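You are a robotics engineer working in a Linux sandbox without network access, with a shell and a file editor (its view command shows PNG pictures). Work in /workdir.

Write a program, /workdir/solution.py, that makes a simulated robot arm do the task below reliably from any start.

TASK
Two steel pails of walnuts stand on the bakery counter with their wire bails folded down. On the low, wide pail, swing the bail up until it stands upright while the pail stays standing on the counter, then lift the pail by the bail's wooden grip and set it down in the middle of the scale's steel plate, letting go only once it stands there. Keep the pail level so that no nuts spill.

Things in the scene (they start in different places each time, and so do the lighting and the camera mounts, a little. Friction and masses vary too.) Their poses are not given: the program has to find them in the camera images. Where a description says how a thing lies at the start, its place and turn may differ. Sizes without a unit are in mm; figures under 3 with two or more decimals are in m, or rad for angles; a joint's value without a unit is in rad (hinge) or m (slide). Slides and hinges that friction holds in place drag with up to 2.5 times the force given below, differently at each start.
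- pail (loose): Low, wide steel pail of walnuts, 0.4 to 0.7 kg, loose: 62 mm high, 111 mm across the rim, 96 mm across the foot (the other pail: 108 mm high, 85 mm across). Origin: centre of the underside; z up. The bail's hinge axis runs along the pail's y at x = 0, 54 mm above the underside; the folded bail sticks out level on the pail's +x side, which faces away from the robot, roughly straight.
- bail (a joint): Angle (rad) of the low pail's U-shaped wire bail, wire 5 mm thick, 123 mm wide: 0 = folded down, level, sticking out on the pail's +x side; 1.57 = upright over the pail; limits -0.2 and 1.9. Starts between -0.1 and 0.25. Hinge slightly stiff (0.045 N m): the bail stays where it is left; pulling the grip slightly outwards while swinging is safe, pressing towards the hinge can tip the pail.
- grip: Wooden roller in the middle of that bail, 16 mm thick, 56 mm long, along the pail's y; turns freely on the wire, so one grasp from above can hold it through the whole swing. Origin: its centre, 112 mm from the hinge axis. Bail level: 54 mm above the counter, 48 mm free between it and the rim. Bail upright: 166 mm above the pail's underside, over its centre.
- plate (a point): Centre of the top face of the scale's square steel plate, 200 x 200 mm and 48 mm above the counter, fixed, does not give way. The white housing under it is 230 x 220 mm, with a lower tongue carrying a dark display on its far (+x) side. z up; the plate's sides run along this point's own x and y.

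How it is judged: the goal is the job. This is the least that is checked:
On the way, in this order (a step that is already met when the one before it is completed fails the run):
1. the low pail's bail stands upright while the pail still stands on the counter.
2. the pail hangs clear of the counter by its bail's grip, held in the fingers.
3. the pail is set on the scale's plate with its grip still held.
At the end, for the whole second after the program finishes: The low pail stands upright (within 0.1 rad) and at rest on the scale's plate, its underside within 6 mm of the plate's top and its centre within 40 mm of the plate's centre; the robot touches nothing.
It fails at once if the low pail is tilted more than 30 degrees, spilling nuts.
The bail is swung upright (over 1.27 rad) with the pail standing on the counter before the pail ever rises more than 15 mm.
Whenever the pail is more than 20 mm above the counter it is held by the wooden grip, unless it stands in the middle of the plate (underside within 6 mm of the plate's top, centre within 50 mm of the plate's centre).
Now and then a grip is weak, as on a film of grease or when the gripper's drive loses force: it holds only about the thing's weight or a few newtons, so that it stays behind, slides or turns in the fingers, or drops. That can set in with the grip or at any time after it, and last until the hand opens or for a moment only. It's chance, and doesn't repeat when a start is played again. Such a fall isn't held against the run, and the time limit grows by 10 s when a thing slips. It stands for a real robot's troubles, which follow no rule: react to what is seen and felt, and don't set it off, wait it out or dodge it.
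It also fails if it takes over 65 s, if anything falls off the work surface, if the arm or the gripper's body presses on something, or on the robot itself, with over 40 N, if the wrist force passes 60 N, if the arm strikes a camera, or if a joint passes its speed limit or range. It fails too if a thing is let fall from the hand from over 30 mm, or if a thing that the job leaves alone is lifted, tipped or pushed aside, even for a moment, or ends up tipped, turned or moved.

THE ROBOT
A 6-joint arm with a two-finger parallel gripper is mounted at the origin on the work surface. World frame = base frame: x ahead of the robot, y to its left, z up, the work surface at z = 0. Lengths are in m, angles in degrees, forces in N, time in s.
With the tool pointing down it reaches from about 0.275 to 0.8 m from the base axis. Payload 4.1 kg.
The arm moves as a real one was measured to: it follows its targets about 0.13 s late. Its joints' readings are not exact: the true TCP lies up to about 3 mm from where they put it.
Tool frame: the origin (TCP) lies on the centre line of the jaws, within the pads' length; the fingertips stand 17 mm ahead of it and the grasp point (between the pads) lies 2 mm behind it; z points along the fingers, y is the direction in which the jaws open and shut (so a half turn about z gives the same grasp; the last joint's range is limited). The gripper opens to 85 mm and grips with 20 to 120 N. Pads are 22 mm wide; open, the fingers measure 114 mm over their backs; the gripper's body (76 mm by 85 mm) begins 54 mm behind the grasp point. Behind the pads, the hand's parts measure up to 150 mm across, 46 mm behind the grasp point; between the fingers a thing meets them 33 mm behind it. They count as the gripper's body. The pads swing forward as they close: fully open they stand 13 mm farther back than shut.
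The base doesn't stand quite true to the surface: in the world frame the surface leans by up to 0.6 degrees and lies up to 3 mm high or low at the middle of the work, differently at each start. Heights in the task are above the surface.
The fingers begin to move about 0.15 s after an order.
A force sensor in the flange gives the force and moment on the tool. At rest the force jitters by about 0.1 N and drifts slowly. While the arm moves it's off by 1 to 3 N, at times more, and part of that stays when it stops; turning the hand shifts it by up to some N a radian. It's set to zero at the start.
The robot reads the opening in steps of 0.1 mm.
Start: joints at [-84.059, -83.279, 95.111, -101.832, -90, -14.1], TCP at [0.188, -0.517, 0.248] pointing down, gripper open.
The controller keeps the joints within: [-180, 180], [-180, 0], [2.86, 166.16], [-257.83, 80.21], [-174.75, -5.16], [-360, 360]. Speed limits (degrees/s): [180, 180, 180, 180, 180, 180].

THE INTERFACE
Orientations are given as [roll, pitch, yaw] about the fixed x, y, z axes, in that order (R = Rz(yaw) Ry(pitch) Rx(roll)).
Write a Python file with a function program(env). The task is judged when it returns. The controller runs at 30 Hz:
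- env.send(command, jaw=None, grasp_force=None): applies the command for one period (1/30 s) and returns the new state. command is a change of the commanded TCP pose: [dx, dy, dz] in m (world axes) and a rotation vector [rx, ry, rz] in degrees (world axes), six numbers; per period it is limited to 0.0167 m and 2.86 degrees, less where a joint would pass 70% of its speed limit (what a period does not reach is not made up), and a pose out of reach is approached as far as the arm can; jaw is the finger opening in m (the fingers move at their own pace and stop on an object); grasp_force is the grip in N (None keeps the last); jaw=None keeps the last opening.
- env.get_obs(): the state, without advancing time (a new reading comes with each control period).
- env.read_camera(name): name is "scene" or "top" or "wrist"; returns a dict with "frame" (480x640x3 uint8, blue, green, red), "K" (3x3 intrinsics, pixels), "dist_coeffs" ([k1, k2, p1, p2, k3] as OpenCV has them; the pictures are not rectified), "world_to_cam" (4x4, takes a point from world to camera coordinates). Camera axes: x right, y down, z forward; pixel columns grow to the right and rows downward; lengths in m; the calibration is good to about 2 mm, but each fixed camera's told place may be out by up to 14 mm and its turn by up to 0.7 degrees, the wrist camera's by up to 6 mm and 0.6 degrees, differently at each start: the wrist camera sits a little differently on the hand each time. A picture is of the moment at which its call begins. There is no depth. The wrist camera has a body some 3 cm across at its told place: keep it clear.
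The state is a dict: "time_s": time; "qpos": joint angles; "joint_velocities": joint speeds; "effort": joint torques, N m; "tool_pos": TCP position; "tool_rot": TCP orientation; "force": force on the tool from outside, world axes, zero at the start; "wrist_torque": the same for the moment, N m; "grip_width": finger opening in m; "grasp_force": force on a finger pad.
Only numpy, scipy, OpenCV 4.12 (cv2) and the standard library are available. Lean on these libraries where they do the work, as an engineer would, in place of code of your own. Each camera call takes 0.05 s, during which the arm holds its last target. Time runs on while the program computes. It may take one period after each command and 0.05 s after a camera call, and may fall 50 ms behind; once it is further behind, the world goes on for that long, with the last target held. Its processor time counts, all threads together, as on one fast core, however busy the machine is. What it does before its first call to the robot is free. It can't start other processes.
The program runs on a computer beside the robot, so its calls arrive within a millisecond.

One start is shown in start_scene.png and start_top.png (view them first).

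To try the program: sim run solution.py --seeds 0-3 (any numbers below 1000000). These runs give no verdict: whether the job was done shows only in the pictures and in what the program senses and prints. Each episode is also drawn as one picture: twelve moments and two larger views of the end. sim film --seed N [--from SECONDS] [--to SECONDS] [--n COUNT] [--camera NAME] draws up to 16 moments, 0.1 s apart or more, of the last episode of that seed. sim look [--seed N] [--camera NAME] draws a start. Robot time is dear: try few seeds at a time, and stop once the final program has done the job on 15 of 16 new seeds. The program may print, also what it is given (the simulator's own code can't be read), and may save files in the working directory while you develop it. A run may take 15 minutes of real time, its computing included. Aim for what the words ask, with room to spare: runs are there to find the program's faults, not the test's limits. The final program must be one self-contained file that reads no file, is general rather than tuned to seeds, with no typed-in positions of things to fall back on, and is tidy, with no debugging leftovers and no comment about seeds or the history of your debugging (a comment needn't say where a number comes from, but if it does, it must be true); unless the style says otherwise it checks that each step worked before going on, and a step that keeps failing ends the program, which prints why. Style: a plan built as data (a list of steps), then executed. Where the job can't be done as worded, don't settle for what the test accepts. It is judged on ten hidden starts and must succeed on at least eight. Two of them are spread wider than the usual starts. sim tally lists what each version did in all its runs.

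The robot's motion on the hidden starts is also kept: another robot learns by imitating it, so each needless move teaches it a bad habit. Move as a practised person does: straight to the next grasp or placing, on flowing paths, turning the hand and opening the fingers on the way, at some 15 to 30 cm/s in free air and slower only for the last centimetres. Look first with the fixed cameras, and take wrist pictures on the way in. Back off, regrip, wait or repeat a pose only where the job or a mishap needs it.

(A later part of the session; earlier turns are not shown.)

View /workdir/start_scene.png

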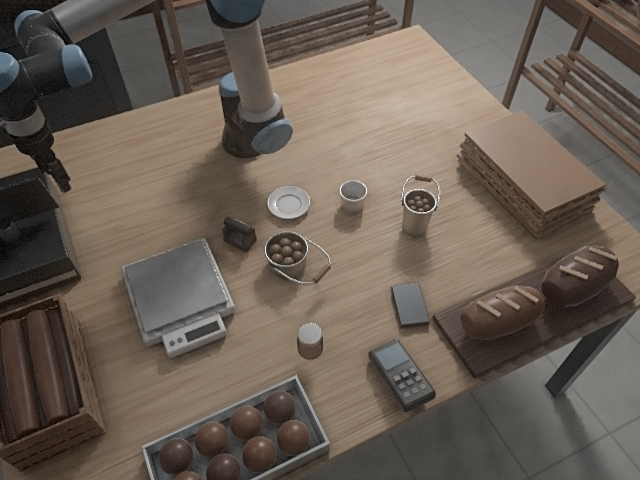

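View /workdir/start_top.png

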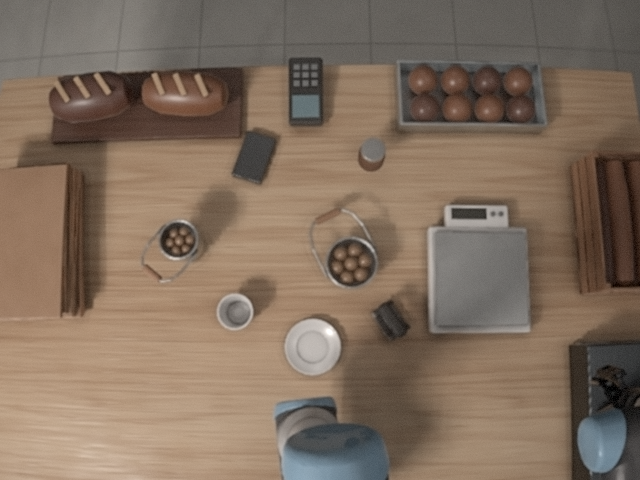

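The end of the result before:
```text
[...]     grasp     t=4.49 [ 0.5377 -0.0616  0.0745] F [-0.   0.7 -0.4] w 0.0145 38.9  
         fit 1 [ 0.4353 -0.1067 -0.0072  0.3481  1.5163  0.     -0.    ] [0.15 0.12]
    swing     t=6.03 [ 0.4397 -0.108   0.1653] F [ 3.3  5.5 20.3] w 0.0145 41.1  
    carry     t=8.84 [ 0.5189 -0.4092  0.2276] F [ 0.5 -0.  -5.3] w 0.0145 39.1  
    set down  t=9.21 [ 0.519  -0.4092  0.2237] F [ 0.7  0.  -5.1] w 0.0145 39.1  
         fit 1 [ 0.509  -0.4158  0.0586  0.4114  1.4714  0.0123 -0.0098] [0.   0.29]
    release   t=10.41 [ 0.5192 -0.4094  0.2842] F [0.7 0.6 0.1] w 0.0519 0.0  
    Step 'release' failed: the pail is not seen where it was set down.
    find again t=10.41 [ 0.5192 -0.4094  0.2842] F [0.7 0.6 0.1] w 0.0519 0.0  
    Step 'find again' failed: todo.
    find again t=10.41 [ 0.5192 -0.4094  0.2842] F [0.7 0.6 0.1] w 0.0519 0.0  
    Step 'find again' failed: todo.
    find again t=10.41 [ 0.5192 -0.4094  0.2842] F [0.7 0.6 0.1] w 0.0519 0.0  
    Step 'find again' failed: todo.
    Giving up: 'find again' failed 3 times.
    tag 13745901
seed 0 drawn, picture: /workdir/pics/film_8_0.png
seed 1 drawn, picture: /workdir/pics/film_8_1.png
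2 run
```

```bash
cd /workdir; python3 -c "import matplotlib" ; cat > lg.py <<'E'
import pickle,sys,numpy as np,cv2
np.set_printoptions(precision=4,suppress=True,linewidth=170)
L,S=pickle.load(open('d/r_%s.pkl'%sys.argv[1],'rb'))
steps=sys.argv[2].split(',');k=int(sys.argv[3])
pp=None
for i,(s,c,o) in enumerate(L):
    v=0 if pp is None else np.linalg.norm(o['tool_pos']-pp['tool_pos'])/(o['time_s']-pp['time_s']);pp=o
    if s in steps and i%k==0: print(s,'%.2f'%o['time_s'],o['tool_pos'],'v%.3f'%v,np.round(o['force'],1),round(o['grip_width'],4),round(o['grasp_force']))
I=[c['frame'] for s,n,o,c in S if n=='wrist'][1:]
I+=[I[0]*0]*(-len(I)%2)
cv2.imwrite('m1.png',np.vstack([np.hstack(I[i:i+2]) for i in range(0,len(I),2)]))
E
python3 lg.py 13745901 "swing,carry,set down" 2; python3 lg.py 13747723 "reach,grasp,swing,set down" 2
```

View /workdir/m1.png

View /workdir/pics/film_8_0.png

```text
swing 4.56 [ 0.5377 -0.0616  0.0745] v0.000 [ 0.   0.7 -0.4] 0.0145 39
swing 4.62 [ 0.5376 -0.0616  0.0746] v0.002 [ 1.   0.4 -1.4] 0.0145 39
swing 4.69 [ 0.5375 -0.0617  0.0753] v0.014 [ 1.5  0.4 -1.8] 0.0145 39
swing 4.76 [ 0.537  -0.0618  0.0772] v0.036 [ 2.2  0.6 -1.3] 0.0145 39
swing 4.83 [ 0.5361 -0.0622  0.0809] v0.065 [ 2.2  1.7 -2.1] 0.0145 39
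swing 4.89 [ 0.5345 -0.063   0.0865] v0.096 [ 2.1  1.1 -2.3] 0.0145 39
swing 4.96 [ 0.532  -0.0642  0.094 ] v0.127 [ 0.8 -0.1 -2.1] 0.0145 39
swing 5.03 [ 0.5283 -0.066   0.1027] v0.150 [ 1.9  1.  -1.6] 0.0145 39
swing 5.09 [ 0.5235 -0.0683  0.112 ] v0.162 [ 1.6  1.8 -0.2] 0.0145 39
swing 5.16 [ 0.5177 -0.0711  0.121 ] v0.168 [ 1.5  0.1 -0.3] 0.0145 39
swing 5.22 [ 0.5109 -0.0742  0.1294] v0.169 [ 2.5  2.8 -0.5] 0.0145 39
swing 5.29 [ 0.5035 -0.0777  0.1372] v0.169 [ 1.1  0.3 -0.5] 0.0145 39
swing 5.36 [ 0.4954 -0.0815  0.144 ] v0.170 [ 2.3  0.1 -0.3] 0.0145 39
swing 5.42 [ 0.4867 -0.0856  0.1499] v0.170 [ 1.9  1.  -1.3] 0.0145 39
swing 5.49 [ 0.4775 -0.0899  0.1548] v0.168 [2.9 1.7 0.5] 0.0145 39
swing 5.56 [ 0.4683 -0.0943  0.1586] v0.162 [4.1 1.3 2.4] 0.0145 39
swing 5.62 [ 0.4596 -0.0983  0.1613] v0.144 [1.5 2.1 3.2] 0.0145 39
swing 5.69 [ 0.4522 -0.1018  0.1629] v0.117 [2.5 1.4 4.7] 0.0145 40
swing 5.76 [ 0.4466 -0.1045  0.1639] v0.087 [3.3 2.6 9.4] 0.0145 40
swing 5.83 [ 0.4429 -0.1064  0.1646] v0.055 [ 3.5  4.1 15.7] 0.0145 41
swing 5.89 [ 0.4409 -0.1074  0.1651] v0.028 [ 3.2  5.7 18.4] 0.0145 41
swing 5.96 [ 0.44   -0.1078  0.1653] v0.012 [ 3.2  5.8 20.3] 0.0145 41
swing 6.03 [ 0.4397 -0.108   0.1653] v0.004 [ 3.3  5.5 20.3] 0.0145 41
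carry 6.14 [ 0.4395 -0.1081  0.1654] v0.001 [ 3.4  5.7 20.9] 0.0145 41
carry 6.21 [ 0.4394 -0.1081  0.1655] v0.003 [ 3.2  5.  18. ] 0.0145 41
carry 6.28 [ 0.439  -0.108   0.1659] v0.013 [2.2 0.6 3.2] 0.0145 39
carry 6.34 [ 0.4381 -0.1078  0.1674] v0.033 [-1.2  0.4 -8.4] 0.0145 39
carry 6.41 [ 0.4379 -0.1077  0.172 ] v0.081 [ 0.4  1.3 -6.6] 0.0145 39
carry 6.47 [ 0.4379 -0.1077  0.1795] v0.123 [ 1.8  0.3 -8.8] 0.0145 39
carry 6.54 [ 0.438  -0.1078  0.1898] v0.163 [ 0.6  2.  -7.6] 0.0145 39
carry 6.61 [ 0.4382 -0.1079  0.2022] v0.194 [ 0.4  1.  -8.2] 0.0145 39
carry 6.67 [ 0.4383 -0.108   0.216 ] v0.208 [-0.  -0.1 -6.3] 0.0145 39
carry 6.74 [ 0.4385 -0.1085  0.2296] v0.202 [ 0.8 -0.4 -4.3] 0.0145 39
carry 6.81 [ 0.4389 -0.1099  0.242 ] v0.180 [ 0.6  2.4 -6.8] 0.0145 39
carry 6.88 [ 0.4396 -0.1124  0.2522] v0.150 [ 1.1  1.1 -5.1] 0.0145 39
carry 6.94 [ 0.4406 -0.1164  0.2597] v0.122 [-0.4  2.4 -4.5] 0.0145 39
carry 7.01 [ 0.442  -0.1218  0.2645] v0.111 [-1.2  0.9 -5.4] 0.0145 39
carry 7.08 [ 0.4439 -0.1288  0.2671] v0.118 [-0.9  1.7 -4.3] 0.0145 39
carry 7.14 [ 0.4461 -0.1373  0.2681] v0.138 [-0.6  2.7 -5.4] 0.0145 39
carry 7.21 [ 0.4488 -0.1473  0.2685] v0.162 [-1.3  1.3 -6.5] 0.0145 39
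carry 7.28 [ 0.452  -0.1589  0.2686] v0.187 [ 0.8  0.2 -6.7] 0.0145 39
carry 7.34 [ 0.4556 -0.1721  0.2686] v0.210 [-0.7  1.4 -5.7] 0.0145 39
carry 7.41 [ 0.4596 -0.1867  0.2687] v0.233 [-0.3  0.4 -5. ] 0.0145 39
carry 7.47 [ 0.4639 -0.2026  0.2687] v0.252 [ 1.2  1.5 -3.6] 0.0145 39
carry 7.54 [ 0.4684 -0.2193  0.2687] v0.261 [-0.6  1.4 -5.5] 0.0145 39
carry 7.61 [ 0.473  -0.2365  0.2687] v0.268 [-0.1  1.2 -7.3] 0.0145 39
carry 7.67 [ 0.4776 -0.2539  0.2687] v0.270 [ 0.7 -1.1 -5.9] 0.0145 39
carry 7.74 [ 0.4823 -0.2713  0.2687] v0.270 [-0.7 -0.9 -2.9] 0.0145 39
carry 7.81 [ 0.4869 -0.2886  0.2686] v0.269 [-1.1  1.6 -4. ] 0.0145 39
carry 7.88 [ 0.4915 -0.3057  0.2686] v0.264 [-0.2  1.2 -6.2] 0.0145 39
carry 7.94 [ 0.4958 -0.3222  0.2686] v0.251 [ 1.4 -0.2 -3.6] 0.0145 39
carry 8.01 [ 0.4999 -0.3375  0.2685] v0.233 [-0.9  1.5 -5. ] 0.0145 39
carry 8.07 [ 0.5036 -0.3514  0.2685] v0.210 [-0.7  2.1 -5.2] 0.0145 39
carry 8.14 [ 0.5069 -0.3638  0.2684] v0.187 [ 1.3  1.2 -4.9] 0.0145 39
carry 8.21 [ 0.5098 -0.3747  0.2682] v0.164 [ 1.   2.2 -7.2] 0.0145 39
carry 8.28 [ 0.5124 -0.3841  0.2674] v0.141 [ 0.2  0.3 -4.8] 0.0145 39
carry 8.34 [ 0.5145 -0.3919  0.2653] v0.121 [ 1.  -0.5 -5.5] 0.0145 39
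carry 8.41 [ 0.5161 -0.3982  0.2615] v0.111 [ 1.5  0.6 -4.6] 0.0145 39
carry 8.47 [ 0.5173 -0.403   0.256 ] v0.112 [ 1.1  0.5 -5.9] 0.0145 39
carry 8.54 [ 0.5181 -0.4061  0.2492] v0.113 [-0.1  0.5 -6.2] 0.0145 39
carry 8.61 [ 0.5186 -0.408   0.2422] v0.108 [-0.3  1.5 -6.5] 0.0145 39
carry 8.68 [ 0.5187 -0.4088  0.236 ] v0.089 [-0.5 -0.4 -6.9] 0.0145 39
carry 8.74 [ 0.5188 -0.4091  0.2313] v0.063 [ 0.5  0.1 -6.7] 0.0145 39
carry 8.81 [ 0.5189 -0.4091  0.2284] v0.037 [ 0.6  0.7 -5.8] 0.0145 39
set down 8.88 [ 0.5189 -0.4091  0.227 ] v0.017 [ 0.2  0.5 -5.3] 0.0145 39
set down 8.94 [ 0.519  -0.4092  0.2262] v0.013 [ 0.2  0.6 -5.4] 0.0145 39
set down 9.01 [ 0.5191 -0.4092  0.225 ] v0.018 [ 1.2  1.2 -2. ] 0.0145 39
set down 9.07 [ 0.5191 -0.4092  0.224 ] v0.014 [ 1.6  0.5 -2.8] 0.0145 39
set down 9.14 [ 0.519  -0.4092  0.2238] v0.003 [ 1.2  0.5 -5.2] 0.0145 39
set down 9.21 [ 0.519  -0.4092  0.2237] v0.000 [ 0.7  0.  -5.1] 0.0145 39
reach 0.18 [ 0.1885 -0.5167  0.2483] v0.000 [0.1 0.2 0. ] 0.0854 0
reach 0.25 [ 0.1885 -0.5166  0.2483] v0.002 [-0.2 -0.4 -0. ] 0.0854 0
reach 0.32 [ 0.1888 -0.5162  0.2483] v0.010 [-0.6 -0.9  0.4] 0.0841 0
reach 0.38 [ 0.1897 -0.5147  0.2483] v0.033 [-1.2 -0.7  0.4] 0.0755 0
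reach 0.45 [ 0.1917 -0.5113  0.2482] v0.069 [-0.6 -1.   0.4] 0.0663 0
reach 0.52 [ 0.1951 -0.5055  0.2482] v0.110 [-0.6 -0.7 -1.1] 0.0565 0
reach 0.58 [ 0.2001 -0.4973  0.2482] v0.155 [-3.1 -0.6 -1.5] 0.0521 0
reach 0.65 [ 0.2065 -0.4866  0.2483] v0.199 [-1.1  0.8  0.3] 0.0519 0
reach 0.72 [ 0.2145 -0.4735  0.2483] v0.240 [-1.5 -1.5 -0.9] 0.0519 0
reach 0.78 [ 0.2237 -0.4583  0.2483] v0.274 [-2.2 -0.   0.3] 0.0519 0
reach 0.85 [ 0.2336 -0.4419  0.2484] v0.291 [ 0.8 -2.2  0.2] 0.0519 0
reach 0.92 [ 0.2437 -0.425   0.2484] v0.297 [ 0.  -1.3 -2.2] 0.0519 0
reach 0.98 [ 0.254  -0.408   0.2484] v0.299 [-0.5 -1.4 -1.8] 0.0519 0
reach 1.05 [ 0.2643 -0.3908  0.2484] v0.300 [ 0.6 -0.3 -0.2] 0.0519 0
reach 1.12 [ 0.2745 -0.3737  0.2484] v0.299 [-0.6  0.6 -0.3] 0.0519 0
reach 1.18 [ 0.2848 -0.3565  0.2484] v0.301 [ 1.4 -1.  -0.3] 0.0519 0
reach 1.25 [ 0.2951 -0.3393  0.2484] v0.300 [ 0.4 -0.9  0.1] 0.0519 0
reach 1.32 [ 0.3054 -0.3222  0.2484] v0.299 [-0.9 -0.4 -1.5] 0.0519 0
reach 1.38 [ 0.3156 -0.305   0.2484] v0.300 [ 2.4  1.8 -0.2] 0.0519 0
reach 1.45 [ 0.3259 -0.2878  0.2484] v0.300 [ 1.  -2.7 -0.6] 0.0519 0
reach 1.52 [ 0.3361 -0.2707  0.2484] v0.299 [ 2.1  0.6 -0.3] 0.0519 0
reach 1.58 [ 0.3464 -0.2535  0.2484] v0.300 [2.  0.4 0.4] 0.0519 0
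reach 1.65 [ 0.3567 -0.2363  0.2484] v0.301 [2.4 0.6 0.7] 0.0519 0
reach 1.72 [ 0.3669 -0.2192  0.2484] v0.299 [ 2.9  1.2 -0.8] 0.0519 0
reach 1.78 [ 0.3772 -0.202   0.2484] v0.300 [-1.  -0.2 -0.5] 0.0519 0
reach 1.85 [ 0.3874 -0.1849  0.2483] v0.300 [ 3.5 -1.7 -1. ] 0.0519 0
reach 1.92 [ 0.3977 -0.1677  0.2483] v0.299 [ 3.8 -1.4  0.5] 0.0519 0
reach 1.98 [ 0.4079 -0.1505  0.2484] v0.300 [ 2.4 -2.3 -0.4] 0.0519 0
reach 2.05 [ 0.4182 -0.1334  0.2484] v0.300 [ 4.6 -1.6  0.1] 0.0519 0
reach 2.12 [ 0.4285 -0.1162  0.2484] v0.299 [ 1.1 -2.2  1.2] 0.0519 0
reach 2.18 [ 0.4387 -0.0991  0.2484] v0.300 [ 1.  -1.4 -0.6] 0.0519 0
reach 2.25 [ 0.449  -0.0819  0.2484] v0.300 [ 3.1 -2.   1.2] 0.0519 0
reach 2.32 [ 0.4592 -0.0647  0.2484] v0.299 [ 2.  -0.2  1.9] 0.0519 0
reach 2.38 [ 0.4695 -0.0476  0.2484] v0.300 [ 2.  -2.8 -1.5] 0.0519 0
reach 2.45 [ 0.4797 -0.0304  0.2485] v0.300 [ 2.5 -0.7 -0.8] 0.0519 0
reach 2.52 [ 0.49   -0.0132  0.2485] v0.300 [ 2.  -2.8 -0.6] 0.0519 0
reach 2.58 [0.5003 0.0039 0.2485] v0.300 [ 3.  -2.1 -0. ] 0.0519 0
reach 2.65 [0.5105 0.0211 0.2485] v0.300 [ 3.6 -2.7 -0.4] 0.0519 0
reach 2.72 [0.5208 0.0383 0.2485] v0.300 [ 3.7  0.1 -2.2] 0.0519 0
reach 2.78 [0.5311 0.0555 0.2485] v0.301 [ 5.6 -2.6 -3. ] 0.0519 0
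reach 2.85 [0.5413 0.0727 0.2485] v0.301 [ 4.  -4.6  0.8] 0.0519 0
reach 2.92 [0.5515 0.0898 0.2485] v0.297 [ 5.3 -2.4 -0.7] 0.0519 0
reach 2.98 [0.5614 0.1064 0.2483] v0.287 [ 3.6 -4.4  0.6] 0.0519 0
reach 3.05 [0.5705 0.1217 0.2475] v0.260 [ 4.4 -4.5  1. ] 0.0519 0
reach 3.12 [0.5784 0.1349 0.2457] v0.224 [ 4.8 -2.6 -0.5] 0.0519 0
reach 3.18 [0.5848 0.1459 0.2425] v0.187 [ 3.9 -3.7 -0.4] 0.0519 0
reach 3.30 [0.5915 0.1577 0.2356] v0.094 [ 3.8 -3.6 -0.5] 0.0519 0
reach 3.37 [0.5939 0.1614 0.231 ] v0.100 [ 3.7 -4.8  0.7] 0.0519 0
reach 3.43 [0.5954 0.1641 0.2239] v0.120 [ 4.  -2.9  1.3] 0.0519 0
reach 3.50 [0.595  0.1658 0.2149] v0.148 [ 5.3 -2.3 -0.3] 0.0519 0
reach 3.57 [0.5934 0.1669 0.204 ] v0.171 [ 3.9 -4.8  0.5] 0.0519 0
reach 3.63 [0.5916 0.1677 0.192 ] v0.186 [ 2.9 -3.5 -1.8] 0.0519 0
reach 3.75 [0.5893 0.1684 0.1712] v0.176 [ 3.5 -2.8 -2.6] 0.0519 0
reach 3.82 [0.589  0.1686 0.1629] v0.128 [ 5.8 -3.2  1.1] 0.0519 0
reach 3.88 [0.5888 0.1687 0.1523] v0.168 [ 5.3 -3.4  0.4] 0.0519 0
reach 3.95 [0.5885 0.1688 0.14  ] v0.188 [ 3.8 -2.5 -0.2] 0.0519 0
reach 4.02 [0.5883 0.1689 0.1272] v0.193 [ 3.1 -1.1  0.8] 0.0519 0
reach 4.08 [0.5882 0.169  0.1143] v0.194 [ 4.5 -4.5  0.2] 0.0519 0
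reach 4.15 [0.5881 0.169  0.1017] v0.188 [ 4.  -3.4 -0.5] 0.0519 0
reach 4.22 [0.588  0.169  0.0898] v0.173 [ 4.9 -4.2  0.9] 0.0519 0
reach 4.28 [0.588  0.1691 0.0792] v0.154 [ 3.8 -3.  -0.6] 0.0519 0
reach 4.35 [0.5879 0.1691 0.0701] v0.132 [ 3.9 -4.3 -1.6] 0.0519 0
reach 4.42 [0.5879 0.1691 0.0625] v0.108 [ 3.  -2.1 -0.2] 0.0519 0
reach 4.48 [0.5878 0.1691 0.0565] v0.085 [ 3.5 -2.1 -0.3] 0.0519 0
reach 4.55 [0.5878 0.1691 0.0521] v0.061 [ 4.5 -2.  -0.7] 0.0519 0
reach 4.62 [0.5878 0.1691 0.0491] v0.039 [ 3.  -3.3 -0.4] 0.0519 0
reach 4.68 [0.5878 0.1691 0.0475] v0.020 [ 3.1 -3.6  0.3] 0.0519 0
grasp 4.75 [0.5878 0.1691 0.0468] v0.008 [ 3.7 -3.5  0.4] 0.0519 0
grasp 4.82 [0.5879 0.1691 0.0466] v0.003 [ 3.7 -3.  -0.2] 0.0519 0
grasp 4.88 [0.5879 0.1691 0.0465] v0.001 [ 3.6 -3.  -0.1] 0.0506 0
grasp 4.95 [0.5879 0.1691 0.0465] v0.000 [ 3.9 -2.8 -0.3] 0.0413 0
grasp 5.02 [0.5879 0.1691 0.0465] v0.000 [ 3.5 -3.1 -0. ] 0.0312 0
grasp 5.08 [0.5879 0.1691 0.0465] v0.000 [ 3.7 -3.  -0. ] 0.0212 0
grasp 5.15 [0.5879 0.1691 0.0464] v0.002 [ 3.6 -2.7 -0.6] 0.0147 39
grasp 5.22 [0.5879 0.1691 0.0464] v0.000 [ 3.4 -3.5 -0. ] 0.0147 39
swing 5.28 [0.5879 0.1691 0.0464] v0.000 [ 3.7 -3.3 -0.5] 0.0147 39
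swing 5.35 [0.5879 0.1691 0.0465] v0.003 [ 4.1 -2.9 -0.4] 0.0147 39
swing 5.42 [0.5879 0.169  0.0472] v0.014 [ 4.  -3.3 -1.9] 0.0147 39
swing 5.48 [0.5879 0.1689 0.0492] v0.036 [ 4.5 -4.  -2. ] 0.0147 39
swing 5.55 [0.5879 0.1689 0.053 ] v0.065 [ 4.7 -2.9 -0.7] 0.0147 39
swing 5.62 [0.5878 0.1691 0.0589] v0.096 [ 3.8 -3.2 -1.6] 0.0147 39
swing 5.68 [0.5872 0.1694 0.0668] v0.126 [ 5.3 -3.6 -1.1] 0.0147 39
swing 5.75 [0.5859 0.1703 0.0763] v0.150 [ 5.2 -4.5 -1.1] 0.0147 39
swing 5.82 [0.5837 0.1718 0.0866] v0.162 [ 5.  -4.7 -0.7] 0.0147 39
swing 5.88 [0.5805 0.1739 0.097 ] v0.167 [ 5.1 -5.6  0.4] 0.0147 39
swing 5.95 [0.5765 0.1766 0.1072] v0.169 [ 6.7 -4.  -0.1] 0.0147 39
swing 6.02 [0.5716 0.1799 0.1168] v0.169 [ 4.6 -3.4 -0.1] 0.0147 39
swing 6.08 [0.5659 0.1836 0.1258] v0.169 [ 5.1 -2.7 -1.4] 0.0147 39
swing 6.15 [0.5595 0.1879 0.134 ] v0.169 [ 5.1 -3.4  0.6] 0.0147 39
swing 6.22 [0.5524 0.1925 0.1414] v0.169 [ 5.  -6.5  0.6] 0.0147 39
swing 6.28 [0.5448 0.1976 0.148 ] v0.169 [ 3.5 -4.3  0.5] 0.0147 39
swing 6.35 [0.5367 0.203  0.1536] v0.169 [ 4.9 -4.6  2.2] 0.0147 39
swing 6.42 [0.5282 0.2086 0.1582] v0.166 [ 3.4 -3.7  1. ] 0.0147 39
swing 6.48 [0.5198 0.2142 0.1617] v0.157 [ 4.5 -5.   3.9] 0.0147 39
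swing 6.55 [0.5122 0.2193 0.1642] v0.136 [ 4.2 -6.   7.6] 0.0147 40
swing 6.62 [0.506  0.2234 0.1659] v0.108 [ 4.9 -5.1 12.1] 0.0147 40
swing 6.68 [0.5013 0.2266 0.1668] v0.078 [ 6.2 -6.2 15.2] 0.0147 40
swing 6.75 [0.4982 0.2286 0.1672] v0.048 [ 4.4 -6.2 17. ] 0.0147 41
swing 6.82 [0.4966 0.2297 0.1675] v0.024 [ 4.2 -6.3 17.3] 0.0147 41
swing 6.88 [0.4959 0.2302 0.1676] v0.009 [ 4.4 -5.7 18.2] 0.0147 41
swing 6.95 [0.4957 0.2303 0.1676] v0.003 [ 4.2 -5.8 18.8] 0.0147 41
set down 11.27 [ 0.5235 -0.3387  0.2269] v0.015 [ 3.  -3.  -4.5] 0.0147 39
set down 11.33 [ 0.5236 -0.3388  0.2258] v0.018 [ 3.  -3.2 -4.9] 0.0147 39
set down 11.40 [ 0.5236 -0.3388  0.2243] v0.023 [ 3.7 -3.3 -4.4] 0.0147 39
set down 11.47 [ 0.5236 -0.3388  0.2227] v0.024 [ 3.6 -3.2 -5.7] 0.0147 39
set down 11.53 [ 0.5236 -0.3388  0.2211] v0.025 [ 3.8 -3.1 -4. ] 0.0147 39
set down 11.60 [ 0.5235 -0.3388  0.2194] v0.025 [ 3.4 -2.9 -4.1] 0.0147 39
set down 11.67 [ 0.5235 -0.3388  0.2177] v0.025 [ 3.7 -3.6 -4.2] 0.0147 39
set down 11.73 [ 0.5235 -0.3388  0.2161] v0.025 [ 4.9 -3.6 -4.4] 0.0147 39
set down 11.80 [ 0.5236 -0.3388  0.2144] v0.025 [ 4.9 -2.9 -3.3] 0.0147 39
set down 11.87 [ 0.5237 -0.3389  0.213 ] v0.020 [ 3.9 -3.   8.9] 0.0147 40
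set down 11.93 [ 0.5241 -0.3392  0.2129] v0.005 [ 6.  -2.3 12. ] 0.0147 40
set down 12.00 [ 0.524  -0.3391  0.2131] v0.003 [ 5.7 -2.9  6.2] 0.0147 40
set down 12.07 [ 0.524  -0.3391  0.2131] v0.001 [ 5.9 -3.3  5.1] 0.0147 40
Traceback (most recent call last):
  File "<string>", line 1, in <module>
    import matplotlib
ModuleNotFoundError: No module named 'matplotlib'
```

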